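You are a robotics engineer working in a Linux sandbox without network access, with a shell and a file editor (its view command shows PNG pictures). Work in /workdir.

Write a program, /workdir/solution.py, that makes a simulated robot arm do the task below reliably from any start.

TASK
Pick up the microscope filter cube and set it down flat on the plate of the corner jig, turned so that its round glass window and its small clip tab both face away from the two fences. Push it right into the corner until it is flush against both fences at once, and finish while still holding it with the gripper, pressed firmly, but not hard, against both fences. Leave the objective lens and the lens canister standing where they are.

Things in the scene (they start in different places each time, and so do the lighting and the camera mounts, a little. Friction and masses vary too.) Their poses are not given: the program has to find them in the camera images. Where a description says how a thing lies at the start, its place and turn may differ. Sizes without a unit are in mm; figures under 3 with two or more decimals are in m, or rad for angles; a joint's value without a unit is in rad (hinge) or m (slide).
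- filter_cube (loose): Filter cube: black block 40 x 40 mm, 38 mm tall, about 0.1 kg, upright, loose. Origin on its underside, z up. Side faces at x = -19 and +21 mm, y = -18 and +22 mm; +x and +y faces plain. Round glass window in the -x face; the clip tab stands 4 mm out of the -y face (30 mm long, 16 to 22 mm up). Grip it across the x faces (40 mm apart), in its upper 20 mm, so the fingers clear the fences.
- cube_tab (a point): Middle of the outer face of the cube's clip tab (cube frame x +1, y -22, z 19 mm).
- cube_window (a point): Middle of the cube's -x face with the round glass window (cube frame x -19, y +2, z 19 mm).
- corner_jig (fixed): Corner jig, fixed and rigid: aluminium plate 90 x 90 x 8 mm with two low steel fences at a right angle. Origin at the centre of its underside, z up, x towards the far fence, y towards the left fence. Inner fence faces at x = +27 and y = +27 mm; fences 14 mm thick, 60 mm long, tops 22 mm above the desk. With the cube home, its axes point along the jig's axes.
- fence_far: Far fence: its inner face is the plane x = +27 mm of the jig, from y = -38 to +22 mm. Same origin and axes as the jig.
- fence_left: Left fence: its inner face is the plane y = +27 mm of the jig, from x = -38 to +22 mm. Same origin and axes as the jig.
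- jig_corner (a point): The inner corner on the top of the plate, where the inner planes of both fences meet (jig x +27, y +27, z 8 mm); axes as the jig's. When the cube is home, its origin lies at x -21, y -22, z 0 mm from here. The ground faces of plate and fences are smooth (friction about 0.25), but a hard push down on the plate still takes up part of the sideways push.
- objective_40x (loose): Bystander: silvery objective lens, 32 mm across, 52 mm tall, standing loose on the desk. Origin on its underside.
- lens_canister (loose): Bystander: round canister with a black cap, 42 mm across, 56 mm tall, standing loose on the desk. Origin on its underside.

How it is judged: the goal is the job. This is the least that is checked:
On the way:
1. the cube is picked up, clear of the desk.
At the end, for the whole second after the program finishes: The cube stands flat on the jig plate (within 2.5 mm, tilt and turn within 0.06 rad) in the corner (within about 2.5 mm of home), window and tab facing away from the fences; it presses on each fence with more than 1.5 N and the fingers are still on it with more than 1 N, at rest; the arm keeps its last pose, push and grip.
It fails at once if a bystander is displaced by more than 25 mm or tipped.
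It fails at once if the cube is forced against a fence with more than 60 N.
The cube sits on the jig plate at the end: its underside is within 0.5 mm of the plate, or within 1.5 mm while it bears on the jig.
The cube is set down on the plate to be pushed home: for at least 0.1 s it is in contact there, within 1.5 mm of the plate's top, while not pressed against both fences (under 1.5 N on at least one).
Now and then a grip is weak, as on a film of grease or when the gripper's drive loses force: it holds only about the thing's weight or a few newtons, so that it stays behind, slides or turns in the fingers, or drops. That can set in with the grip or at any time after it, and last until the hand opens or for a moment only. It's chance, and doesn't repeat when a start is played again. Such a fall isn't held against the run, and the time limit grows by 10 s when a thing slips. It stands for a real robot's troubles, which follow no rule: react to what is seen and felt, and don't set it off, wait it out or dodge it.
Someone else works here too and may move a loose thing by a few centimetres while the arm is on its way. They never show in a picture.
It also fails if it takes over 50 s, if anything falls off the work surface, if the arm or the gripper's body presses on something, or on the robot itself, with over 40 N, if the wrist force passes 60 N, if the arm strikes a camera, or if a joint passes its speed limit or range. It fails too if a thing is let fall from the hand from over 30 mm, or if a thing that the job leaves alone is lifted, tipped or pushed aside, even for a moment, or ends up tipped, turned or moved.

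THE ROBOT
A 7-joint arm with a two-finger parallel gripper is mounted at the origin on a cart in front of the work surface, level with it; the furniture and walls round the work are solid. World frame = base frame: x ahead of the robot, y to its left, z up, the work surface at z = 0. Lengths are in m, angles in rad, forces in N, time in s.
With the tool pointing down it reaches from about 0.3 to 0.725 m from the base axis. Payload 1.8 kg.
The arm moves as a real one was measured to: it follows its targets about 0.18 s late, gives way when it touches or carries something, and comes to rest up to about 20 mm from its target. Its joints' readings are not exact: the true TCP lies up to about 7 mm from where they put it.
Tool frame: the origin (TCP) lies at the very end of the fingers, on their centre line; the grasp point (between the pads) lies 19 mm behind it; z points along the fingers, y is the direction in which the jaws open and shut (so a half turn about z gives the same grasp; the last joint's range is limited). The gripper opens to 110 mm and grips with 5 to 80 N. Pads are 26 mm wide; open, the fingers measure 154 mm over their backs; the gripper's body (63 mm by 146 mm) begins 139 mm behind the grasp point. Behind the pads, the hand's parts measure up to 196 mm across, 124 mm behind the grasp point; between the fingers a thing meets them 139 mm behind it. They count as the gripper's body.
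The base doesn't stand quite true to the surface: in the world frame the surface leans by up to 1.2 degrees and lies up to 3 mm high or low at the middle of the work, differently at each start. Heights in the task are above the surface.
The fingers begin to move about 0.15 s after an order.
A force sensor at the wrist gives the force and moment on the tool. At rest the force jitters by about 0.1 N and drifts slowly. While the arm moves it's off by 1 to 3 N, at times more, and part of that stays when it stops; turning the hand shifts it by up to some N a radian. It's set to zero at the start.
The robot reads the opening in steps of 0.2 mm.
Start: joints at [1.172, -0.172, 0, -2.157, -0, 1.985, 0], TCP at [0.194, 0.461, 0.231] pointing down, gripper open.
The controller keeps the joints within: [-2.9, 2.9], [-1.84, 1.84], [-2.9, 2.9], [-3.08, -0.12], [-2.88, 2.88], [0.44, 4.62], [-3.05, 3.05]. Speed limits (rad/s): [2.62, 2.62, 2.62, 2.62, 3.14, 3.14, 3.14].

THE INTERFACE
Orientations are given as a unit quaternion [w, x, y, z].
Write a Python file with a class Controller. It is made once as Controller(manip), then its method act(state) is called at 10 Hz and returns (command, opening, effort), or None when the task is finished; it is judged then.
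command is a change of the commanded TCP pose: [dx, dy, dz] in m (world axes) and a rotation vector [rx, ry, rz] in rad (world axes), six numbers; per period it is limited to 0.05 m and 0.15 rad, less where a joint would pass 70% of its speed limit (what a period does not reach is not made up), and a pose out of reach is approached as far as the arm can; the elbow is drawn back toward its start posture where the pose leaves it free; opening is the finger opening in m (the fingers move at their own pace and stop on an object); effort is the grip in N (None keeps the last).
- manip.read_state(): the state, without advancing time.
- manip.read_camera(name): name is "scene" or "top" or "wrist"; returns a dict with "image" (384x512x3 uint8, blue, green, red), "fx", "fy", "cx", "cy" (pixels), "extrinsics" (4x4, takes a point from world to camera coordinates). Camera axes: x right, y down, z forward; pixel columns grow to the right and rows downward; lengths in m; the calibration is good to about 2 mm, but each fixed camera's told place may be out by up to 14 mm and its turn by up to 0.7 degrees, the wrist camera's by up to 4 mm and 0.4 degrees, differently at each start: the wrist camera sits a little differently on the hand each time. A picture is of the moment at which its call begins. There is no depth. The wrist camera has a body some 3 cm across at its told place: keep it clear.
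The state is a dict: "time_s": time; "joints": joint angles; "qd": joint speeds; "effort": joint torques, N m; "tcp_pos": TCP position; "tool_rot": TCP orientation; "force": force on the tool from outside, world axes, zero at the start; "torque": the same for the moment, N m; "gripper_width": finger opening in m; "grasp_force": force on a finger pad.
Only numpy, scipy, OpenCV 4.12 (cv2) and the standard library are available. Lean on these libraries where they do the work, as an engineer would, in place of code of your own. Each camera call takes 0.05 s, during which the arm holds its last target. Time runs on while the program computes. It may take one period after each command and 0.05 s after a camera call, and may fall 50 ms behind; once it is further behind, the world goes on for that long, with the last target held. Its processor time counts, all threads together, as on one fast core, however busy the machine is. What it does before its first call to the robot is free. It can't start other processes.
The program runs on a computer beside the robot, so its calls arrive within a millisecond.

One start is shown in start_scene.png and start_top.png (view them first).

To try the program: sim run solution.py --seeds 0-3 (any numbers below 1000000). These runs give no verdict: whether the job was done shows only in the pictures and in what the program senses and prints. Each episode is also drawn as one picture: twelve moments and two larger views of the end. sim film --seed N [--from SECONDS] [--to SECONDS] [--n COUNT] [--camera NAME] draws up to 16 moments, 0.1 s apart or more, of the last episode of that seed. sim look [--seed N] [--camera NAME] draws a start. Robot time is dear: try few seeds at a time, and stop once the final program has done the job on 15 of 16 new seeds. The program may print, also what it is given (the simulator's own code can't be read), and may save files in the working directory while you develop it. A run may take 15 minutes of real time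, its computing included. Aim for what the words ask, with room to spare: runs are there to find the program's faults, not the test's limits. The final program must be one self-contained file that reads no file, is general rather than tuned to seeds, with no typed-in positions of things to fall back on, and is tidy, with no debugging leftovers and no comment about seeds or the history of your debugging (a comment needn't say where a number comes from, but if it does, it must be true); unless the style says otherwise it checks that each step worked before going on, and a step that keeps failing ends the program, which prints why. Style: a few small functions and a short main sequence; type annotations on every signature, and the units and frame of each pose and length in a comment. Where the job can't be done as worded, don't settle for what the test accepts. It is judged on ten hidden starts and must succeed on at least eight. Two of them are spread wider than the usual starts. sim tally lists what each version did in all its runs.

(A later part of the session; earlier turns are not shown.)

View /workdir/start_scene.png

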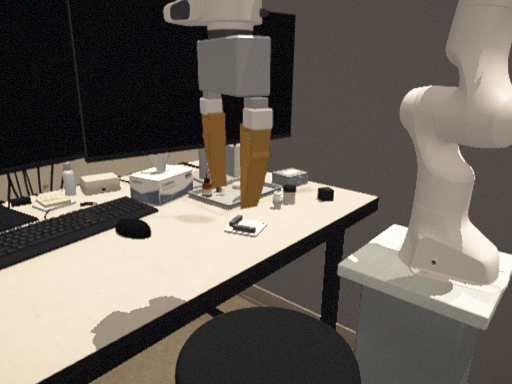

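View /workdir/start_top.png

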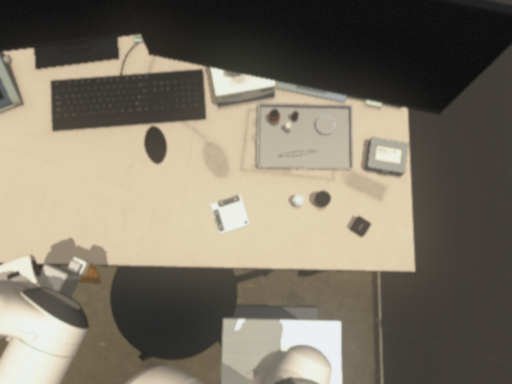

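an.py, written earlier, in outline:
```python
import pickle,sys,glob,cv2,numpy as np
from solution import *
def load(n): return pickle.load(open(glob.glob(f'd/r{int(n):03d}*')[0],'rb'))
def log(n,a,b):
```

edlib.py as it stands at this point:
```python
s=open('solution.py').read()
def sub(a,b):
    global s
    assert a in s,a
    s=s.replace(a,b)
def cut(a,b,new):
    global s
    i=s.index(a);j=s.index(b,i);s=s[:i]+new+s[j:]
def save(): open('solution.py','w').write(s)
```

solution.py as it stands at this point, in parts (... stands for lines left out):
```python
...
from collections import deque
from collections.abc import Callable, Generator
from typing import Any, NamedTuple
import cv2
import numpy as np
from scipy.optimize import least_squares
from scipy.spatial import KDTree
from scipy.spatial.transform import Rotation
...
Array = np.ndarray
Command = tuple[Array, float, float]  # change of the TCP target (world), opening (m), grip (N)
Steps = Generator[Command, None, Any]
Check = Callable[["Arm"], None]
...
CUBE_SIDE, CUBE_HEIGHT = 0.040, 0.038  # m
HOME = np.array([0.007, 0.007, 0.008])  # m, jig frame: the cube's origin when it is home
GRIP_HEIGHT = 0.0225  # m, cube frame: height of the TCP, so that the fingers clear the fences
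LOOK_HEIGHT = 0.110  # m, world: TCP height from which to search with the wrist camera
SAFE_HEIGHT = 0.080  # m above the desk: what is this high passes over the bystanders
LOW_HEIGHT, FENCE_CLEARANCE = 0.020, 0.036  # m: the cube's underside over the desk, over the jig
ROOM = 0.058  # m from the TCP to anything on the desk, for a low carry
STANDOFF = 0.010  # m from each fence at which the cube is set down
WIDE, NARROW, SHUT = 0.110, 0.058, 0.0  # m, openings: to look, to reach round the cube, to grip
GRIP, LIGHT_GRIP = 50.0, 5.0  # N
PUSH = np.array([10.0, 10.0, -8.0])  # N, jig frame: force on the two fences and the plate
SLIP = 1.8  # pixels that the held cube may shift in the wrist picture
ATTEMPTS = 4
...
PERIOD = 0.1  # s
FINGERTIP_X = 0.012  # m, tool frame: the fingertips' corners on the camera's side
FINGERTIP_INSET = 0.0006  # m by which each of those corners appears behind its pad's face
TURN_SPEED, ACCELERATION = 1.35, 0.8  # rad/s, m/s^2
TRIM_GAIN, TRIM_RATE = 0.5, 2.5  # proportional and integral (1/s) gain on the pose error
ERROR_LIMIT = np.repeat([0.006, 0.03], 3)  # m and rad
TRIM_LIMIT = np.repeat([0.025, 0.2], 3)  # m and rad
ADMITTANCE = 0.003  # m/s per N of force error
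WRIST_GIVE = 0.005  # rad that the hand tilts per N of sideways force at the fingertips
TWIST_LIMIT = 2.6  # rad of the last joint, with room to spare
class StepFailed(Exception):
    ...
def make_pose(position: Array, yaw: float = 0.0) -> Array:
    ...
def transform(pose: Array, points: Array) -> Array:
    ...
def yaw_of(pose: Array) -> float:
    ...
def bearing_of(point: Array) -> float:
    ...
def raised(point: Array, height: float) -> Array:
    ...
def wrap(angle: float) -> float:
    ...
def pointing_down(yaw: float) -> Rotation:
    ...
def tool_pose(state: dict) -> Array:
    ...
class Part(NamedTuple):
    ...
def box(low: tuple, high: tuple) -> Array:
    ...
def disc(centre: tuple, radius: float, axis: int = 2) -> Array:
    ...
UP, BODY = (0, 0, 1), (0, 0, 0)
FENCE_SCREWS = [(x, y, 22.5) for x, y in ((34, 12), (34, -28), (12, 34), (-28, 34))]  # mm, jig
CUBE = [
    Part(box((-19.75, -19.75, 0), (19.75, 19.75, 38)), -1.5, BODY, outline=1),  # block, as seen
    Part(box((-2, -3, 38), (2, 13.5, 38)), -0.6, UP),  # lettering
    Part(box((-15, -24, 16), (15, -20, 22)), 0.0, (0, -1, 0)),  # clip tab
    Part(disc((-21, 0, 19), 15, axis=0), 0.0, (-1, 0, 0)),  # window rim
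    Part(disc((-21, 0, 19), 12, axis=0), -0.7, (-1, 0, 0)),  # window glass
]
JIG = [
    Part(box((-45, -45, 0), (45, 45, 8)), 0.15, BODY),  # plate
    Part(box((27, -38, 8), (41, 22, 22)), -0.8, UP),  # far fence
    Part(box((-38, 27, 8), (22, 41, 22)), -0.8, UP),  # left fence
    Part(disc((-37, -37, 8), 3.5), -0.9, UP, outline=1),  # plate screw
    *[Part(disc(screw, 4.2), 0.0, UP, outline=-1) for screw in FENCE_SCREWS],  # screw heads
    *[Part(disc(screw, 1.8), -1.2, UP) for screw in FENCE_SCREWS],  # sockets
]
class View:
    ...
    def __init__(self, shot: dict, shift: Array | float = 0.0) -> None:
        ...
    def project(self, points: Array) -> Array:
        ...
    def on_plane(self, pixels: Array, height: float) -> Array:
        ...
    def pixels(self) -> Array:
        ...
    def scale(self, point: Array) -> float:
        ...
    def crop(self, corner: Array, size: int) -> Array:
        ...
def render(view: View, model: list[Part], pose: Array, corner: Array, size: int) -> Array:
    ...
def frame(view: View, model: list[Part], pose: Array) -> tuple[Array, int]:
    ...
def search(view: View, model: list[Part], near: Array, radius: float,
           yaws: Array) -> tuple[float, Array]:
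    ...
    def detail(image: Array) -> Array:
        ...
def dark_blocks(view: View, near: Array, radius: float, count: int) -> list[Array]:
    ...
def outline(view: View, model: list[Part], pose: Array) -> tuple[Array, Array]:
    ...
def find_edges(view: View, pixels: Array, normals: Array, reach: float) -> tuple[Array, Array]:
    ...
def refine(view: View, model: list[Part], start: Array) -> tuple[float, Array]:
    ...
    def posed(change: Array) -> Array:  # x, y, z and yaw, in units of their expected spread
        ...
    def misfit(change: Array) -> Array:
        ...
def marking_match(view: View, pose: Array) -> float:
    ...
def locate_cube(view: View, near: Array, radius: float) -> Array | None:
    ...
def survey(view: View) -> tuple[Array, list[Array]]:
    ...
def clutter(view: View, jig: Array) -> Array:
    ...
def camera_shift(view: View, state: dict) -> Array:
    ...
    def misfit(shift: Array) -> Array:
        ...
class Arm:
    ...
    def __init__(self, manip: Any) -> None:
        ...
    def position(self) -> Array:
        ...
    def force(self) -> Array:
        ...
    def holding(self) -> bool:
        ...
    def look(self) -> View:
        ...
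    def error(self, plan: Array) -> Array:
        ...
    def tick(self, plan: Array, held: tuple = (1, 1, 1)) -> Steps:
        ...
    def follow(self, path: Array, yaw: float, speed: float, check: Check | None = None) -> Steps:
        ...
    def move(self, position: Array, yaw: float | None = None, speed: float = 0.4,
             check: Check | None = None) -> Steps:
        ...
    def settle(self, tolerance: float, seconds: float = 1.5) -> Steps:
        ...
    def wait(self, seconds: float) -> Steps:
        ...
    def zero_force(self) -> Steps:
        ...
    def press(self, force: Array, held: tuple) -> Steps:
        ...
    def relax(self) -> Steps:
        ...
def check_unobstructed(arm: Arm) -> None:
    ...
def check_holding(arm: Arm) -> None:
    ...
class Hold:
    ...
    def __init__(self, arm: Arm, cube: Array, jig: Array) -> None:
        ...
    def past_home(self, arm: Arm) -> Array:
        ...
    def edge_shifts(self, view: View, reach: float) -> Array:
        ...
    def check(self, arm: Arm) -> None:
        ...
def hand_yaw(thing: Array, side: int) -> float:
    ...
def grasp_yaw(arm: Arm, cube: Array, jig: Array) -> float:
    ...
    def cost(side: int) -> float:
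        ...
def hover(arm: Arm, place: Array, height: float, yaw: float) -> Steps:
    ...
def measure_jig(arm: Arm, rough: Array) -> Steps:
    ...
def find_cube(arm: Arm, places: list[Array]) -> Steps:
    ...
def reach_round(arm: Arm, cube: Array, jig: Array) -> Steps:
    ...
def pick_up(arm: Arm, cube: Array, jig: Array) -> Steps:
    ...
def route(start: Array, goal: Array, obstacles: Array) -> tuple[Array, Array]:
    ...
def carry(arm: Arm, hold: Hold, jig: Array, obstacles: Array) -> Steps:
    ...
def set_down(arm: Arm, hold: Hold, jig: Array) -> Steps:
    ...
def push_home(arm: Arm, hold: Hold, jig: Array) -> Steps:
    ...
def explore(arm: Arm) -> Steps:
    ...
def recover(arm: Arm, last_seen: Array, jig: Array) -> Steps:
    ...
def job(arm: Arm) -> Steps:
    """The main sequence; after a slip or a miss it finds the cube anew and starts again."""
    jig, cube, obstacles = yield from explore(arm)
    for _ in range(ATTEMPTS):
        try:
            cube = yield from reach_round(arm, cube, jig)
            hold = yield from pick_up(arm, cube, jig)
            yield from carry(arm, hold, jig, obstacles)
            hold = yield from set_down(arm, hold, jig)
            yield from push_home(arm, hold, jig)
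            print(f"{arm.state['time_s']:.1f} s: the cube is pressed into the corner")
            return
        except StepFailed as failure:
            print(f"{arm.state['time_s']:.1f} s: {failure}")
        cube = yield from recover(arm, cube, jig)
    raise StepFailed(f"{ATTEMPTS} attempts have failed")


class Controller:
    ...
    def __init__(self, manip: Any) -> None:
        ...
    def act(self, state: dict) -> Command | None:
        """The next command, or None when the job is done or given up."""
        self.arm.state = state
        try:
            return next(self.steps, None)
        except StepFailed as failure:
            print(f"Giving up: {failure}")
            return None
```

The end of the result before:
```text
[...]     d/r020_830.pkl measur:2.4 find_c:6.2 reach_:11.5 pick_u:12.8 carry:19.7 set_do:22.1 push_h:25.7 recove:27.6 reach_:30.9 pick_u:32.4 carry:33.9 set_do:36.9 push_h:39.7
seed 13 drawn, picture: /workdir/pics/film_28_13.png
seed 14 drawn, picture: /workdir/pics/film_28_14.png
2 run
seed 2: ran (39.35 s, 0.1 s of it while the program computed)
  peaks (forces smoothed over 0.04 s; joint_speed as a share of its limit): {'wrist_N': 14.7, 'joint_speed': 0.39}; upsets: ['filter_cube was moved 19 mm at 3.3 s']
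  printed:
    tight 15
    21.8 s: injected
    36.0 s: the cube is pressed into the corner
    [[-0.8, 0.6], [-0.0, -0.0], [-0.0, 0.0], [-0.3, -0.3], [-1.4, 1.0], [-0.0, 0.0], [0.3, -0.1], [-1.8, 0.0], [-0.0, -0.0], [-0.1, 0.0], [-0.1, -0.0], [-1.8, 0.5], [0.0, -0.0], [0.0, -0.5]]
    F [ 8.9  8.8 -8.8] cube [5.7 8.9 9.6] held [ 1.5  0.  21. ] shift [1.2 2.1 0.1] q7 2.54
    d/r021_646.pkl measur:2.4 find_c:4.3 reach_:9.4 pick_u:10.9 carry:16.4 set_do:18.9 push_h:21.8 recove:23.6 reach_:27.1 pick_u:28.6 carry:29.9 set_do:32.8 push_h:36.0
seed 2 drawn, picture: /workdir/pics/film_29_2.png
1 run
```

```bash
cd /workdir; cat > t5.py <<'E'
from an import *
from scipy.spatial import KDTree
for n in sys.argv[1:]:
    L,P,EV,top=load(n)
    r=[e[1] for e in EV if e[0]=='route='];c=[e for e in EV if e[0]=='carry']
    if not r: continue
    way,tight,o=r[0];S=[l for l in L if c[0][1]<=l[0]['time_s']<=c[0][2]]
    X=np.array([l[0]['tcp_pos'] for l in S]);PL=np.array([l[1][:3] for l in S]);u=np.linspace(0,len(PL)-1,2000);D=np.array([np.interp(u,np.arange(len(PL)),a) for a in PL.T]).T
    d,i=KDTree(D).query(X);room=KDTree(o).query(X[:,:2])[0];low=X[:,2]<.09
    print(n,'max dev xy',np.linalg.norm((X-D[i])[:,:2],axis=1).max()*1e3,'z',(X-D[i])[:,2].min()*1e3,'min room when low',room[low].min()*1e3)
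E
python3 t5.py 17 18 19 20 21; python3 an.py 0 20 | head -12| cut -c1-120; python3 - <<'E'
from an import *
P=load(20)[1];print([round(p[0]['time_s'],1) for p in P])
Q=[p for p in P if 11.4<p[0]['time_s']<23]
a=np.hstack([cv2.resize((255*(p[1]['image'][170:320,210:350]/255.)**.6).astype('u1'),(256,274),interpolation=cv2.INTER_CUBIC) for p in Q[:6]])
m=cv2.imread('m.png')[:256];cv2.imwrite('m.png',np.vstack([m[:,:a.shape[1]],a]))
E
```

View /workdir/m.png

```text
17 max dev xy 3.1725545625632763 z -2.092530923667853 min room when low 81.74720887038254
18 max dev xy 6.130622110966987 z -2.3220163249489043 min room when low 50.07255203344213
19 max dev xy 4.087836213185505 z -2.1462579673940105 min room when low 81.79148850219724
20 max dev xy 6.898179797526939 z -6.723396333101324 min room when low 42.44882738313301
21 max dev xy 6.347841300824975 z -9.950495972184143 min room when low 48.98854391470988
20 t=2.4 share 0.88 px 2.2 [635.3 249.1   1. ] 0.315 in hand [ 79.1  17.9 105.7] [-0. -0.]
20 t=4.2 share 0.31 px 4.3 [492.4  12.7  15. ] 0.711 in hand [34.2  5.  96.5] [0. 0.]
20 t=4.2 share 0.37 px 19.3 [ 457.  -118.9   16.6] 0.013 in hand [-49.6 112.4  93.6] [0. 0.]
20 t=4.2 share 0.20 px 3.6 [422.9 135.2   8. ] 0.273 in hand [  17.9 -134.9  104.3] [0. 0.]
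20 t=4.2 share 0.29 px 3.0 [373.   70.9  14. ] 0.1 in hand [-53.1 -95.1  97.7] [0. 0.]
20 t=6.2 share 0.87 px 2.3 [ 505.5 -253.5    9.9] 1.127 in hand [34.6 -1.1 98.5] [-0. -0.]
20 t=7.6 share 0.96 px 1.9 [ 505.1 -254.3    4.6] 1.128 in hand [ 0.4 -1.6 83.2] [-0.  0.]
20 t=9.8 share 1.00 px 1.7 [ 504.8 -253.5    3.2] 1.128 in hand [-4.1 -0.  51.5] [ 0. -0.]
20 t=27.6 share 0.73 px 0.9 [638.8 258.9   9.2] 0.306 in hand [-2.7 -3.7 87.5] [ 0. -0.]
20 t=27.9 share 0.72 px 1.0 [638.6 259.2  10.2] 0.307 in hand [-1.2  0.7 80.7] [-0. -0.]
20 t=29.3 share 0.72 px 1.0 [638.3 259.4   9.3] 0.306 in hand [ 0.  -0.6 46.3] [-0.  0.]
[2.4, 2.4, 4.2, 6.2, 7.6, 9.8, 12.0, 12.1, 12.8, 19.7, 22.0, 22.1, 25.7, 27.6, 27.9, 29.3, 31.4, 31.5, 32.4, 33.9, 36.8, 36.9, 39.7, 41.8]
```

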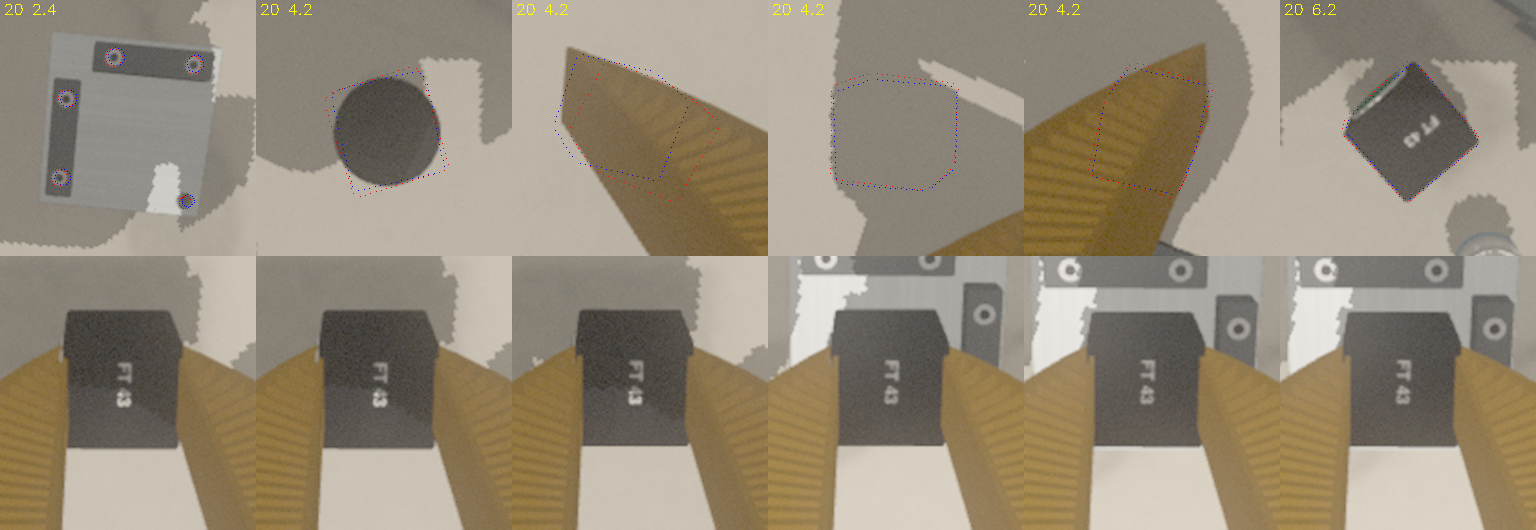

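```bash
cd /workdir; cat > ed.py <<'E'
from edlib import *
sub('''            print(f"{arm.state['time_s']:.1f} s: the cube is pressed into the corner")
''','''            far, left, _ = jig[:3, :3].T @ arm.force  # N, jig frame
            print(f"{arm.state['time_s']:.1f} s: the cube is home, "
                  f"pressed with {far:.1f} N on the far fence and {left:.1f} N on the left one")
''')
sub('''        except StepFailed as failure:
            print(f"{arm.state['time_s']:.1f} s: {failure}")
        cube = yield''','''        except StepFailed as failure:
            print(f"{arm.state['time_s']:.1f} s: {failure}")
        cube = yield''')
save()
E
python3 ed.py; cat solution.py
```

```text
"""Pick up the filter cube and press it into the corner of the jig.

Lengths are in m, angles in rad, forces in N. A pose is a 4x4 matrix from a thing's own frame
to the world (robot base) frame, unless its comment names another frame. The cube's frame has
the task's axes, with the origin moved to the middle of the block's underside.
"""
from collections import deque
from collections.abc import Callable, Generator
from typing import Any, NamedTuple

import cv2
import numpy as np
from scipy.optimize import least_squares
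from scipy.spatial import KDTree
from scipy.spatial.transform import Rotation

cv2.setNumThreads(1)
Array = np.ndarray
Command = tuple[Array, float, float]  # change of the TCP target (world), opening (m), grip (N)
Steps = Generator[Command, None, Any]
Check = Callable[["Arm"], None]

# The task
CUBE_SIDE, CUBE_HEIGHT = 0.040, 0.038  # m
HOME = np.array([0.007, 0.007, 0.008])  # m, jig frame: the cube's origin when it is home
GRIP_HEIGHT = 0.0225  # m, cube frame: height of the TCP, so that the fingers clear the fences
LOOK_HEIGHT = 0.110  # m, world: TCP height from which to search with the wrist camera
SAFE_HEIGHT = 0.080  # m above the desk: what is this high passes over the bystanders
LOW_HEIGHT, FENCE_CLEARANCE = 0.020, 0.036  # m: the cube's underside over the desk, over the jig
ROOM = 0.058  # m from the TCP to anything on the desk, for a low carry
STANDOFF = 0.010  # m from each fence at which the cube is set down
WIDE, NARROW, SHUT = 0.110, 0.058, 0.0  # m, openings: to look, to reach round the cube, to grip
GRIP, LIGHT_GRIP = 50.0, 5.0  # N
PUSH = np.array([10.0, 10.0, -8.0])  # N, jig frame: force on the two fences and the plate
SLIP = 1.8  # pixels that the held cube may shift in the wrist picture
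ATTEMPTS = 4

# The robot
PERIOD = 0.1  # s
FINGERTIP_X = 0.012  # m, tool frame: the fingertips' corners on the camera's side
FINGERTIP_INSET = 0.0006  # m by which each of those corners appears behind its pad's face
TURN_SPEED, ACCELERATION = 1.35, 0.8  # rad/s, m/s^2
TRIM_GAIN, TRIM_RATE = 0.5, 2.5  # proportional and integral (1/s) gain on the pose error
ERROR_LIMIT = np.repeat([0.006, 0.03], 3)  # m and rad
TRIM_LIMIT = np.repeat([0.025, 0.2], 3)  # m and rad
ADMITTANCE = 0.003  # m/s per N of force error
WRIST_GIVE = 0.005  # rad that the hand tilts per N of sideways force at the fingertips
TWIST_LIMIT = 2.6  # rad of the last joint, with room to spare


class StepFailed(Exception):
    """A step did not have the result it should have had."""


# ---- Geometry

def make_pose(position: Array, yaw: float = 0.0) -> Array:
    """Upright pose at `position` (m), turned by `yaw` (rad) about z."""
    pose = np.eye(4)
    pose[:3, :3], pose[:3, 3] = Rotation.from_euler("z", yaw).as_matrix(), position
    return pose


def transform(pose: Array, points: Array) -> Array:
    """`points` (m, in the pose's own frame) in the frame that the pose is given in."""
    return np.asarray(points) @ pose[:3, :3].T + pose[:3, 3]


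def yaw_of(pose: Array) -> float:
    """Heading (rad) of the pose's x axis."""
    return float(np.arctan2(pose[1, 0], pose[0, 0]))


def bearing_of(point: Array) -> float:
    """Direction (rad) from the robot's base to a world `point`."""
    return float(np.arctan2(point[1], point[0]))


def raised(point: Array, height: float) -> Array:
    """`point` (m, world) moved up by `height` (m)."""
    return point + [0, 0, height]


def wrap(angle: float) -> float:
    """`angle` (rad) brought into [-pi, pi)."""
    return (angle + np.pi) % (2 * np.pi) - np.pi


def pointing_down(yaw: float) -> Rotation:
    """Tool orientation (world) with the fingers down and the tool's x axis heading `yaw` (rad)."""
    return Rotation.from_euler("xz", [np.pi, yaw])


def tool_pose(state: dict) -> Array:
    """The TCP's pose as the joints report it."""
    pose = make_pose(state["tcp_pos"])
    pose[:3, :3] = Rotation.from_quat(state["tool_rot"], scalar_first=True).as_matrix()
    return pose


# ---- What the things look like

class Part(NamedTuple):
    """A convex piece of a thing."""
    points: Array  # m, in the thing's frame
    shade: float  # log brightness relative to the desk
    facing: tuple[int, int, int]  # normal of the face that it sits on; zero for the body
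    outline: int = 0  # for pose fitting: +1 if darker than its surround, -1 if lighter, 0 unused


def box(low: tuple, high: tuple) -> Array:
    """Corners (m) of the box between two opposite corners given in mm."""
    return np.stack(np.meshgrid(*zip(low, high)), -1).reshape(-1, 3) / 1000


def disc(centre: tuple, radius: float, axis: int = 2) -> Array:
    """Rim points (m) of a disc normal to coordinate `axis`; `centre` and `radius` are in mm."""
    angles = np.linspace(0, 2 * np.pi, 16, endpoint=False)
    return (centre + radius * np.insert(np.c_[np.cos(angles), np.sin(angles)], axis, 0, 1)) / 1000


UP, BODY = (0, 0, 1), (0, 0, 0)
FENCE_SCREWS = [(x, y, 22.5) for x, y in ((34, 12), (34, -28), (12, 34), (-28, 34))]  # mm, jig
CUBE = [
    Part(box((-19.75, -19.75, 0), (19.75, 19.75, 38)), -1.5, BODY, outline=1),  # block, as seen
    Part(box((-2, -3, 38), (2, 13.5, 38)), -0.6, UP),  # lettering
    Part(box((-15, -24, 16), (15, -20, 22)), 0.0, (0, -1, 0)),  # clip tab
    Part(disc((-21, 0, 19), 15, axis=0), 0.0, (-1, 0, 0)),  # window rim
    Part(disc((-21, 0, 19), 12, axis=0), -0.7, (-1, 0, 0)),  # window glass
]
JIG = [
    Part(box((-45, -45, 0), (45, 45, 8)), 0.15, BODY),  # plate
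    Part(box((27, -38, 8), (41, 22, 22)), -0.8, UP),  # far fence
    Part(box((-38, 27, 8), (22, 41, 22)), -0.8, UP),  # left fence
    Part(disc((-37, -37, 8), 3.5), -0.9, UP, outline=1),  # plate screw
    *[Part(disc(screw, 4.2), 0.0, UP, outline=-1) for screw in FENCE_SCREWS],  # screw heads
    *[Part(disc(screw, 1.8), -1.2, UP) for screw in FENCE_SCREWS],  # sockets
]


# ---- Vision

class View:
    """One picture and the geometry of the camera that took it."""

    def __init__(self, shot: dict, shift: Array | float = 0.0) -> None:
        """`shift` (m, camera frame) corrects the camera's told place."""
        self.colour = shot["image"].astype(np.float32)
        self.grey = self.colour.mean(2)
        self.log = np.log(self.grey + 15)
        self.focal = np.array([shot["fx"], shot["fy"]])
        self.centre = np.array([shot["cx"], shot["cy"]])
        self.from_world = np.array(shot["extrinsics"], float)
        self.from_world[:3, 3] += shift
        self.pose = np.linalg.inv(self.from_world)

    def project(self, points: Array) -> Array:
        """Pixels (column, row) of world `points` (m)."""
        local = transform(self.from_world, points)
        return local[..., :2] / local[..., 2:] * self.focal + self.centre

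    def on_plane(self, pixels: Array, height: float) -> Array:
        """World points (m) at z = `height` (m) that are seen at `pixels`."""
        rays = np.insert((pixels - self.centre) / self.focal, 2, 1, -1) @ self.pose[:3, :3].T
        return self.pose[:3, 3] + rays * (height - self.pose[2, 3]) / rays[..., 2:]

    def pixels(self) -> Array:
        """(column, row) of every pixel."""
        return np.stack(np.meshgrid(*map(np.arange, self.grey.shape[::-1])), -1)

    def scale(self, point: Array) -> float:
        """Pixels per m at a world `point` (m)."""
        return float(self.focal[0] / transform(self.from_world, point)[2])

    def crop(self, corner: Array, size: int) -> Array:
        """Log brightness of `size` pixels square from pixel `corner` on."""
        return cv2.getRectSubPix(self.log, (size, size), tuple(corner + (size - 1) / 2))


def render(view: View, model: list[Part], pose: Array, corner: Array, size: int) -> Array:
    """Log-brightness sketch of `model` at `pose`: `size` pixels square from pixel `corner` on."""
    canvas = np.zeros((3 * size, 3 * size), np.float32)
    eye = transform(np.linalg.inv(pose), view.pose[:3, 3])  # m, the thing's frame
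    for part in sorted(model, key=lambda p: np.sign((eye - p.points.mean(0)) @ p.facing)):
        pixels = 3 * (view.project(transform(pose, part.points)) - corner) + 1
        cv2.fillConvexPoly(canvas, cv2.convexHull(np.round(pixels).astype(np.int32)), part.shade)
    return cv2.resize(canvas, (size, size), interpolation=cv2.INTER_AREA)


def frame(view: View, model: list[Part], pose: Array) -> tuple[Array, int]:
    """Top left pixel and size of a square that holds `model` at `pose`, with a margin."""
    pixels = view.project(transform(pose, model[0].points))
    half = int(1.15 * np.linalg.norm(pixels - pixels.mean(0), axis=1).max()) + 2
    return np.round(pixels.mean(0)).astype(int) - half, 2 * half + 1


def search(view: View, model: list[Part], near: Array, radius: float,
           yaws: Array) -> tuple[float, Array]:
    """Correlation and pose of the best match of `model` within about `radius` (m) of `near`
    (m, world), at the height of `near` and at one of `yaws` (rad)."""
    corner, size = frame(view, model, make_pose(near))

    def detail(image: Array) -> Array:
        return image - cv2.blur(image, (size // 4 | 1, size // 4 | 1))

    middle = near + [0, 0, model[0].points[:, 2].mean()]  # m, world
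    reach = int(radius * view.scale(middle))
    area = detail(view.crop(corner - reach, size + 2 * reach))
    # A faint checkerboard keeps featureless desk from correlating well.
    area += 0.1 * (np.indices(area.shape).sum(0) % 2)
    scores = np.array([
        cv2.matchTemplate(area, detail(render(view, model, make_pose(near, yaw), corner, size)),
                          cv2.TM_CCOEFF_NORMED) for yaw in yaws])
    turn, row, column = np.unravel_index(scores.argmax(), scores.shape)
    found = view.on_plane(view.project(middle) + (column - reach, row - reach), middle[2])
    return float(scores.max()), make_pose(near + found - middle, yaws[turn])


def dark_blocks(view: View, near: Array, radius: float, count: int) -> list[Array]:
    """Rough poses of up to `count` dark, cube-sized things within the arm's reach and within
    `radius` (m) of `near` (m, world), the most cube-like first."""
    middle = np.array([0, 0, CUBE_HEIGHT / 2])
    side = int(CUBE_SIDE * view.scale(near + middle)) | 1
    darkness = cv2.morphologyEx(view.log, cv2.MORPH_BLACKHAT, np.ones((2 * side + 1,) * 2))
    darkness, matches = cv2.blur(darkness, (side, side)), []
    while len(matches) < count and darkness.max() > 0.25:
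        pixel = cv2.minMaxLoc(darkness)[3]
        cv2.circle(darkness, pixel, side, 0.0, cv2.FILLED)
        place = view.on_plane(np.array(pixel), near[2] + middle[2]) - middle
        if np.linalg.norm(place - near) < radius and 0.3 < np.linalg.norm(place) < 0.73:
            matches.append(search(view, CUBE[:1], place, 0.015, np.radians(np.arange(0, 90, 9))))
    return [pose for _, pose in sorted(matches, key=lambda match: -match[0])]


def outline(view: View, model: list[Part], pose: Array) -> tuple[Array, Array]:
    """Points (m, the thing's frame) along the outlines seen, and their dark-to-light normals
    in the picture."""
    points, normals = [], []
    for part in (p for p in model if p.outline):
        pixels = view.project(transform(pose, part.points))
        hull = cv2.convexHull(pixels.astype(np.float32), returnPoints=False).ravel()
        for a, b in zip(hull, np.roll(hull, -1)):
            along = pixels[b] - pixels[a]
            length = np.linalg.norm(along)
            for share in np.linspace(0, 1, int(length / 3) + 3)[1:-1]:
                points.append(part.points[a] + share * (part.points[b] - part.points[a]))
                normals.append(part.outline * np.array([along[1], -along[0]]) / length)
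    return np.array(points), np.array(normals)


def find_edges(view: View, pixels: Array, normals: Array, reach: float) -> tuple[Array, Array]:
    """The dark-to-light edge within `reach` pixels of each pixel, and whether there is one."""
    offsets = np.arange(-reach - 1, reach + 1.1, 0.25)
    grid = (pixels[:, None] + offsets[:, None] * normals[:, None]).astype(np.float32)
    profile = cv2.remap(view.grey, grid, None, cv2.INTER_CUBIC, borderMode=cv2.BORDER_REPLICATE)
    dark, light = profile[:, :-8], profile[:, 8:]
    contrast = (light - dark) / (light + dark + 30)
    # Contrast picks the edge in light and shadow alike; the slope in linear light places it.
    beside = np.abs(np.arange(dark.shape[1]) - contrast.argmax(1)[:, None]) <= 5
    slope = (np.abs(light) / 255) ** 2.2 - (np.abs(dark) / 255) ** 2.2
    weight = (np.maximum(slope, 1e-4) * beside) ** 4
    shift = weight @ offsets[4:-4] / weight.sum(1)
    return pixels + shift[:, None] * normals, contrast.max(1) > 0.08


def refine(view: View, model: list[Part], start: Array) -> tuple[float, Array]:
    """Fit the outline of the upright `model` to the picture, from pose `start` on. Returns the
    share of the outline that matches, and the pose."""
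    def posed(change: Array) -> Array:  # x, y, z and yaw, in units of their expected spread
        return start @ make_pose(change[:3] * [0.02, 0.02, 0.01], change[3] * 0.3)

    def misfit(change: Array) -> Array:
        gaps = ((view.project(transform(posed(change), points)) - edges) * normals).sum(1)
        return np.r_[gaps[found], change]

    change = np.zeros(4)
    for reach in (4, 3, 2, 1.5):
        points, normals = outline(view, model, posed(change))
        pixels = view.project(transform(posed(change), points))
        edges, found = find_edges(view, pixels, normals, reach)
        change = least_squares(misfit, change, loss="cauchy", f_scale=reach / 4, max_nfev=8).x
    return float(np.sum(np.abs(misfit(change)[:-4]) < 0.8) / len(points)), posed(change)


def marking_match(view: View, pose: Array) -> float:
    """Correlation of the picture with the window, tab and lettering of a cube at `pose`."""
    corner, size = frame(view, CUBE, pose)
    block = render(view, CUBE[:1], pose, corner, size) < 0.99 * CUBE[0].shade
    inside = cv2.erode(block.astype(np.uint8), np.ones((5, 5), np.uint8)) > 0
    seen, sketch = (cv2.blur(image * inside + np.median(image[inside]) * ~inside, (3, 3))
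                    for image in (view.crop(corner, size), render(view, CUBE, pose, corner, size)))
    return float(np.corrcoef(seen[inside], sketch[inside])[0, 1])


def locate_cube(view: View, near: Array, radius: float) -> Array | None:
    """Pose of the upright cube if it is seen within `radius` (m) of `near` (m, world)."""
    for rough in dark_blocks(view, near, radius, 4):
        share, pose = refine(view, CUBE, rough)
        turns = [pose @ make_pose(np.zeros(3), k * np.pi / 2) for k in range(4)]
        matches = [marking_match(view, turn) for turn in turns]
        if share > 0.5 and max(matches) > max(0.4, sorted(matches)[-2] + 0.1):
            return turns[int(np.argmax(matches))]
    return None


def survey(view: View) -> tuple[Array, list[Array]]:
    """From the top camera: the jig's rough pose, and places (m, world) where the cube may be,
    the likeliest first."""
< truncated lines 309-457 >
... -> Steps:
        """Stop pressing: the plan becomes the place where the hand is."""
        self.plan = np.r_[self.position, self.plan[3]]
        self.trail.extend([self.plan] * 3)
        for _ in range(4):
            yield from self.tick(self.plan)


# ---- Checks

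def check_unobstructed(arm: Arm) -> None:
    """Fail if the hand presses down on something."""
    if arm.force[2] < -8:
        raise StepFailed("the fingers met something on the way down")


def check_holding(arm: Arm) -> None:
    """Fail if the jaws have shut on nothing."""
    if not arm.holding:
        raise StepFailed("the cube is not between the fingers")


class Hold:
    """How the cube sits in the hand, to tell later whether it has slipped."""

    def __init__(self, arm: Arm, cube: Array, jig: Array) -> None:
        """`cube` is the pose at which it has just been gripped, `jig` the jig's pose."""
        view, tool = arm.look(), tool_pose(arm.state)
        self.pose = np.linalg.inv(tool) @ cube  # in the tool frame
        self.pose[1, 3] = 0.0  # the jaws have centred it
        self.jig, self.edge_count = jig, 2
        self.level = cube[2, 3]  # m, world: height of what it was standing on
        self.side = int(np.sign(self.pose[0, 1]))  # the camera is on the cube's +y or -y side
        # The pads hide the cube's sides; its far top edge and near bottom edge stay in view.
        edges = [[(x, y * self.side * CUBE_SIDE / 2, z) for x in np.linspace(-0.016, 0.016, 17)]
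                 for y, z in ((-1, CUBE_HEIGHT), (1, 0))]  # m, cube frame
        self.pixels = view.project(transform(tool @ self.pose, edges))
        self.pixels[..., 1] += np.nan_to_num(self.edge_shifts(view, 5))[:, None]

    def past_home(self, arm: Arm) -> Array:
        """Where the held cube is (m, along the jig's axes), measured from its home."""
        return (np.linalg.inv(self.jig) @ tool_pose(arm.state) @ self.pose)[:3, 3] - HOME

    def edge_shifts(self, view: View, reach: float) -> Array:
        """Rows (at most `reach`) by which the far and the near edge have moved; NaN if unseen."""
        shifts = []
        for pixels, outward in zip(self.pixels, (1, -1)):
            edges, found = find_edges(view, pixels, np.tile([0, outward], (len(pixels), 1)), reach)
            shifts.append(np.median((edges - pixels)[found, 1]) if found.mean() > 0.4 else np.nan)
        return np.array(shifts)

    def check(self, arm: Arm) -> None:
        """Fail unless the grip is firm and the cube still sits as it did."""
        check_holding(arm)
        if arm.state["grasp_force"] < GRIP / 2:
            raise StepFailed("the grip is weak")
        if self.side > 0 and np.all(np.abs(self.past_home(arm)) < [0.04, 0.007, 0.014]):
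            self.edge_count = 1  # the left fence hides the near edge
        if not np.all(np.abs(self.edge_shifts(arm.look(), 4)[:self.edge_count]) < SLIP):
            raise StepFailed("the cube has shifted in the fingers")


# ---- The job

def hand_yaw(thing: Array, side: int) -> float:
    """Tool yaw (rad) that puts the jaws across the x axis of pose `thing` and the wrist camera
    on its +y or -y `side`, unwrapped about the middle of the last joint's range."""
    bearing = bearing_of(thing[:3, 3])
    return bearing + wrap(yaw_of(thing) + side * np.pi / 2 - bearing)


def grasp_yaw(arm: Arm, cube: Array, jig: Array) -> float:
    """Tool yaw (rad) of the grasp that keeps the last joint in range with the least turning."""
    def cost(side: int) -> float:
        pick, place = hand_yaw(cube, side), hand_yaw(jig, side)
        twist = max(abs(pick - bearing_of(cube[:3, 3])), abs(place - bearing_of(jig[:3, 3])))
        return abs(pick - arm.plan[3]) + abs(place - pick) + 100 * max(0, twist - TWIST_LIMIT)

    return hand_yaw(cube, min((1, -1), key=cost))


def hover(arm: Arm, place: Array, height: float, yaw: float) -> Steps:
    """Bring `place` (m, world) into the wrist camera's view, clear of the fingers, with the TCP
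    at `height` (m, world) and `yaw` (rad)."""
    arm.opening = WIDE
    spot = place[:2] - 0.04 * np.array([np.cos(yaw), np.sin(yaw)])  # m, world
    spot *= np.clip(np.linalg.norm(spot), 0.33, 0.60) / np.linalg.norm(spot)
    yield from arm.move(np.r_[spot, height], yaw)
    yield from arm.settle(0.008)


def measure_jig(arm: Arm, rough: Array) -> Steps:
    """Calibrate the wrist camera over the jig's `rough` pose and return its exact pose."""
    place, yaws = rough[:3, 3], yaw_of(rough) + np.radians(np.arange(-16, 17, 4))
    for turn in (0.0, -0.7, 0.7):
        yield from hover(arm, place, LOOK_HEIGHT, bearing_of(place) + turn)
        view = arm.look()
        arm.shift = arm.shift + camera_shift(view, arm.state)
        view = arm.look()
        share, jig = refine(view, JIG, search(view, JIG, place, 0.045, yaws)[1])
        if share > 0.6:
            return jig
    raise StepFailed("the wrist camera does not find the jig")


def find_cube(arm: Arm, places: list[Array]) -> Steps:
    """Look over `places` (m, world) in turn, then again from higher up; return the cube's pose."""
    for height in (LOOK_HEIGHT, 1.6 * LOOK_HEIGHT):
        for place in places:
            twist = np.clip(arm.plan[3] - bearing_of(place), -TWIST_LIMIT, TWIST_LIMIT)
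            yield from hover(arm, place, height, bearing_of(place) + twist)
            cube = locate_cube(arm.look(), place, 0.16)
            if cube is not None:
                return cube
    raise StepFailed("no upright cube in sight")


def reach_round(arm: Arm, cube: Array, jig: Array) -> Steps:
    """Lower the open fingers round the cube in stages, backing off if it has been moved.
    Returns its pose as last seen."""
    arm.opening, close = NARROW, False
    levels = [cube[2, 3]]  # m, world: each sighting's height of the cube's underside
    for _ in range(8):
        height = CUBE_HEIGHT + 0.010 if close else SAFE_HEIGHT  # m, cube frame: the TCP
        yield from arm.move(raised(cube[:3, 3], height), grasp_yaw(arm, cube, jig))
        yield from arm.settle(0.003 if close else 0.005)
        seen = locate_cube(arm.look(), cube[:3, 3], 0.1)
        if seen is None:
            raise StepFailed("lost sight of the cube")
        offset = np.linalg.inv(cube) @ seen  # in the frame of the previous sighting
        moved = np.linalg.norm(offset[:2, 3]) > 0.006 or abs(yaw_of(offset)) > 0.1
        levels.append(seen[2, 3])
        cube = make_pose(np.r_[seen[:2, 3], np.median(levels)], yaw_of(seen))
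        if close and not moved:
            break
        if close:
            yield from arm.move(raised(arm.plan[:3], SAFE_HEIGHT - height))
        close = not moved
    else:
        raise StepFailed("the cube does not stay in one place")
    arm.tare = np.array(arm.state["force"])
    yield from arm.move(raised(cube[:3, 3], GRIP_HEIGHT), grasp_yaw(arm, cube, jig), 0.05,
                        check_unobstructed)
    yield from arm.settle(0.002)
    check_unobstructed(arm)
    return cube


def pick_up(arm: Arm, cube: Array, jig: Array) -> Steps:
    """Grip the cube at pose `cube`, lift it just clear and return the Hold."""
    arm.opening = SHUT
    yield from arm.wait(0.5)
    hold = Hold(arm, cube, jig)
    hold.check(arm)
    yield from arm.move(raised(arm.plan[:3], 0.014))
    yield from arm.settle(0.006)
    hold.check(arm)
    return hold


def route(start: Array, goal: Array, obstacles: Array) -> tuple[Array, Array]:
    """A short, smooth way from `start` to `goal` that keeps away from `obstacles` (all x, y in
    m, world), and those of its points where there is no room to pass beside them."""
    share, line = np.linspace(0, 1, 40)[:, None], goal - start
    across = np.array([-line[1], line[0]]) / np.linalg.norm(line)
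    bow, weave = across * np.sin(np.pi * share), across * np.sin(2 * np.pi * share)
    ways = np.array([start + share * line + a * bow + b * weave
                     for a in np.linspace(-0.2, 0.2, 27) for b in np.linspace(-0.1, 0.1, 15)])
    ample = ROOM + 0.02  # m
    room = np.minimum(KDTree(obstacles).query(ways, distance_upper_bound=ample)[0], ample)
    room = np.minimum(room, ROOM + np.linalg.norm(ways, axis=2) - 0.31)  # stay off the arm's base
    from_ends = np.minimum(*(np.linalg.norm(ways - end, axis=2) for end in (start, goal)))
    room += np.maximum(0, 0.015 - from_ends / 2)  # the ends may be snug
    lengths = np.linalg.norm(np.diff(ways, axis=1), axis=2).sum(1)
    best = np.argmax(room.min(1) + 0.2 * room.mean(1) - 0.08 * lengths)
    return ways[best], ways[best][room[best] < ROOM]


def carry(arm: Arm, hold: Hold, jig: Array, obstacles: Array) -> Steps:
    """Bring the cube over the plate, short of the corner. Wherever `obstacles` (x, y in m,
    world) allow, it travels low, so that it would stay upright if it dropped."""
    yaw = hand_yaw(jig, hold.side)
    spot = transform(jig, HOME + [-STANDOFF, -STANDOFF, 0.020])  # m, world: the cube's origin
    goal = spot - pointing_down(yaw).apply(hold.pose[:3, 3])  # m, world: the TCP
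    if np.linalg.norm((goal - arm.plan[:3])[:2]) > 0.025 or abs(yaw - arm.plan[3]) > 0.3:
        way, tight = route(arm.plan[:2], goal[:2], obstacles)
        from_jig = np.linalg.norm(way - jig[:2, 3], axis=1)
        from_tight = np.linalg.norm(way[:, None] - tight, axis=2).min(1, initial=1.0)
        lift = np.maximum(np.interp(from_jig, [0.1, 0.16], [FENCE_CLEARANCE, LOW_HEIGHT]),
                          np.interp(from_tight, [0.02, 0.09], [SAFE_HEIGHT, LOW_HEIGHT]))  # m
        desk = np.linspace(hold.level, jig[2, 3], len(way))  # m, world
        path = np.c_[way, desk + lift + hold.pose[2, 3]]  # m, world: the TCP
        yield from arm.move(path[0], check=check_holding)
        yield from arm.follow(path[1:], yaw, 0.2, check_holding)
        yield from arm.wait(0.2)
    yield from arm.move(goal, yaw, 0.1, check_holding)
    yield from arm.settle(0.003)
    yield from arm.zero_force()
    hold.check(arm)


def set_down(arm: Arm, hold: Hold, jig: Array) -> Steps:
    """Set the cube flat on the plate and return the new Hold. The desk leans, so a cube turned
    in a firm grip comes down on one edge; easing the grip lets it tip flat."""
    bearing = 0
    while bearing < 3:
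        yield from arm.press(PUSH, (1, 1, 0))
        bearing = bearing + 1 if arm.force[2] < 0.7 * PUSH[2] else 0
        if hold.past_home(arm)[2] < -0.006:
            raise StepFailed("the fingers slide down the cube")
    if hold.past_home(arm)[2] > 0.009:
        raise StepFailed("the cube has come down on something other than the plate")
    cube = tool_pose(arm.state) @ hold.pose
    arm.grip = LIGHT_GRIP
    yield from arm.wait(0.4)
    arm.grip = GRIP
    yield from arm.wait(0.3)
    hold = Hold(arm, cube, jig)
    hold.check(arm)
    return hold


def push_home(arm: Arm, hold: Hold, jig: Array) -> Steps:
    """Slide the cube into the corner and leave it pressed against both fences."""
    wanted, steady = jig[:3, :3] @ PUSH, 0  # N, world
    for _ in range(80):
        before = arm.position
        yield from arm.press(wanted, (0, 0, 0))
        check_holding(arm)
        if np.max(hold.past_home(arm) * [1, 1, -1]) > 0.007:
            raise StepFailed("the fingers slide on the cube")
        pressing = np.abs(arm.force - wanted).max() < 2
        square = np.abs(arm.error(arm.plan)[3:]).max() < 0.01
        still = np.linalg.norm(arm.position - before) < 0.0003
        steady = steady + 1 if pressing and square and still else 0
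        if steady == 3:
            break
    else:
        raise StepFailed("the push against the fences does not settle")
    yield from arm.wait(0.4)
    hold.check(arm)
    if hold.past_home(arm)[:2].min() < -0.005:
        raise StepFailed("the cube is stuck short of the corner")
    if np.abs(arm.force - wanted).max() > 4:
        raise StepFailed("the push against the fences has faded")


def explore(arm: Arm) -> Steps:
    """Returns the jig's pose, the cube's pose, and the points (x, y in m, world) that other
    things take up."""
    top = View(arm.manip.read_camera("top"))
    rough, places = survey(top)
    jig = yield from measure_jig(arm, rough)
    error = np.r_[(jig - rough)[:2, 3], 0]  # m, world: the top camera's, as the jig reveals it
    places = [place + error for place in places]
    cube = yield from find_cube(arm, places)
    obstacles = clutter(top, rough) + error[:2]
    for place in places:
        if np.linalg.norm((place - cube[:3, 3])[:2]) < 0.045:  # that one is the cube itself
            obstacles = obstacles[np.linalg.norm(obstacles - place[:2], axis=1) > 0.04]
    return jig, cube, obstacles


def recover(arm: Arm, last_seen: Array, jig: Array) -> Steps:
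    """Put down whatever is still in the hand, rise, and return the cube's pose, looking first
    below the hand and then round the pose `last_seen`."""
    below = np.r_[arm.position[:2], last_seen[2, 3]]  # m, world
    if np.linalg.norm(below[:2] - jig[:2, 3]) < 0.04:
        below[2] = jig[2, 3] + HOME[2]
    yield from arm.relax()
    if arm.holding and arm.plan[2] > below[2] + GRIP_HEIGHT + 0.004:
        yield from arm.move(np.r_[arm.plan[:2], below[2] + GRIP_HEIGHT + 0.002], speed=0.05)
        yield from arm.settle(0.004)
    arm.opening = NARROW
    yield from arm.wait(0.4)
    yield from arm.move(np.r_[arm.plan[:2], max(arm.plan[2], below[2] + SAFE_HEIGHT)])
    yield from arm.settle(0.008)
    cube = locate_cube(arm.look(), below, 0.16)
    return (yield from find_cube(arm, [below, last_seen[:3, 3]])) if cube is None else cube


def job(arm: Arm) -> Steps:
    """The main sequence; after a slip or a miss it finds the cube anew and starts again."""
    jig, cube, obstacles = yield from explore(arm)
    for _ in range(ATTEMPTS):
        try:
            cube = yield from reach_round(arm, cube, jig)
            hold = yield from pick_up(arm, cube, jig)
            yield from carry(arm, hold, jig, obstacles)
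            hold = yield from set_down(arm, hold, jig)
            yield from push_home(arm, hold, jig)
            far, left, _ = jig[:3, :3].T @ arm.force  # N, jig frame
            print(f"{arm.state['time_s']:.1f} s: the cube is home, "
                  f"pressed with {far:.1f} N on the far fence and {left:.1f} N on the left one")
            return
        except StepFailed as failure:
            print(f"{arm.state['time_s']:.1f} s: {failure}")
        cube = yield from recover(arm, cube, jig)
    raise StepFailed(f"{ATTEMPTS} attempts have failed")


class Controller:
    """Runs the job one period at a time."""

    def __init__(self, manip: Any) -> None:
        self.arm = Arm(manip)
        self.steps = job(self.arm)

    def act(self, state: dict) -> Command | None:
        """The next command, or None when the job is done or given up."""
        self.arm.state = state
        try:
            return next(self.steps, None)
        except StepFailed as failure:
            print(f"Giving up: {failure}")
            return None
```

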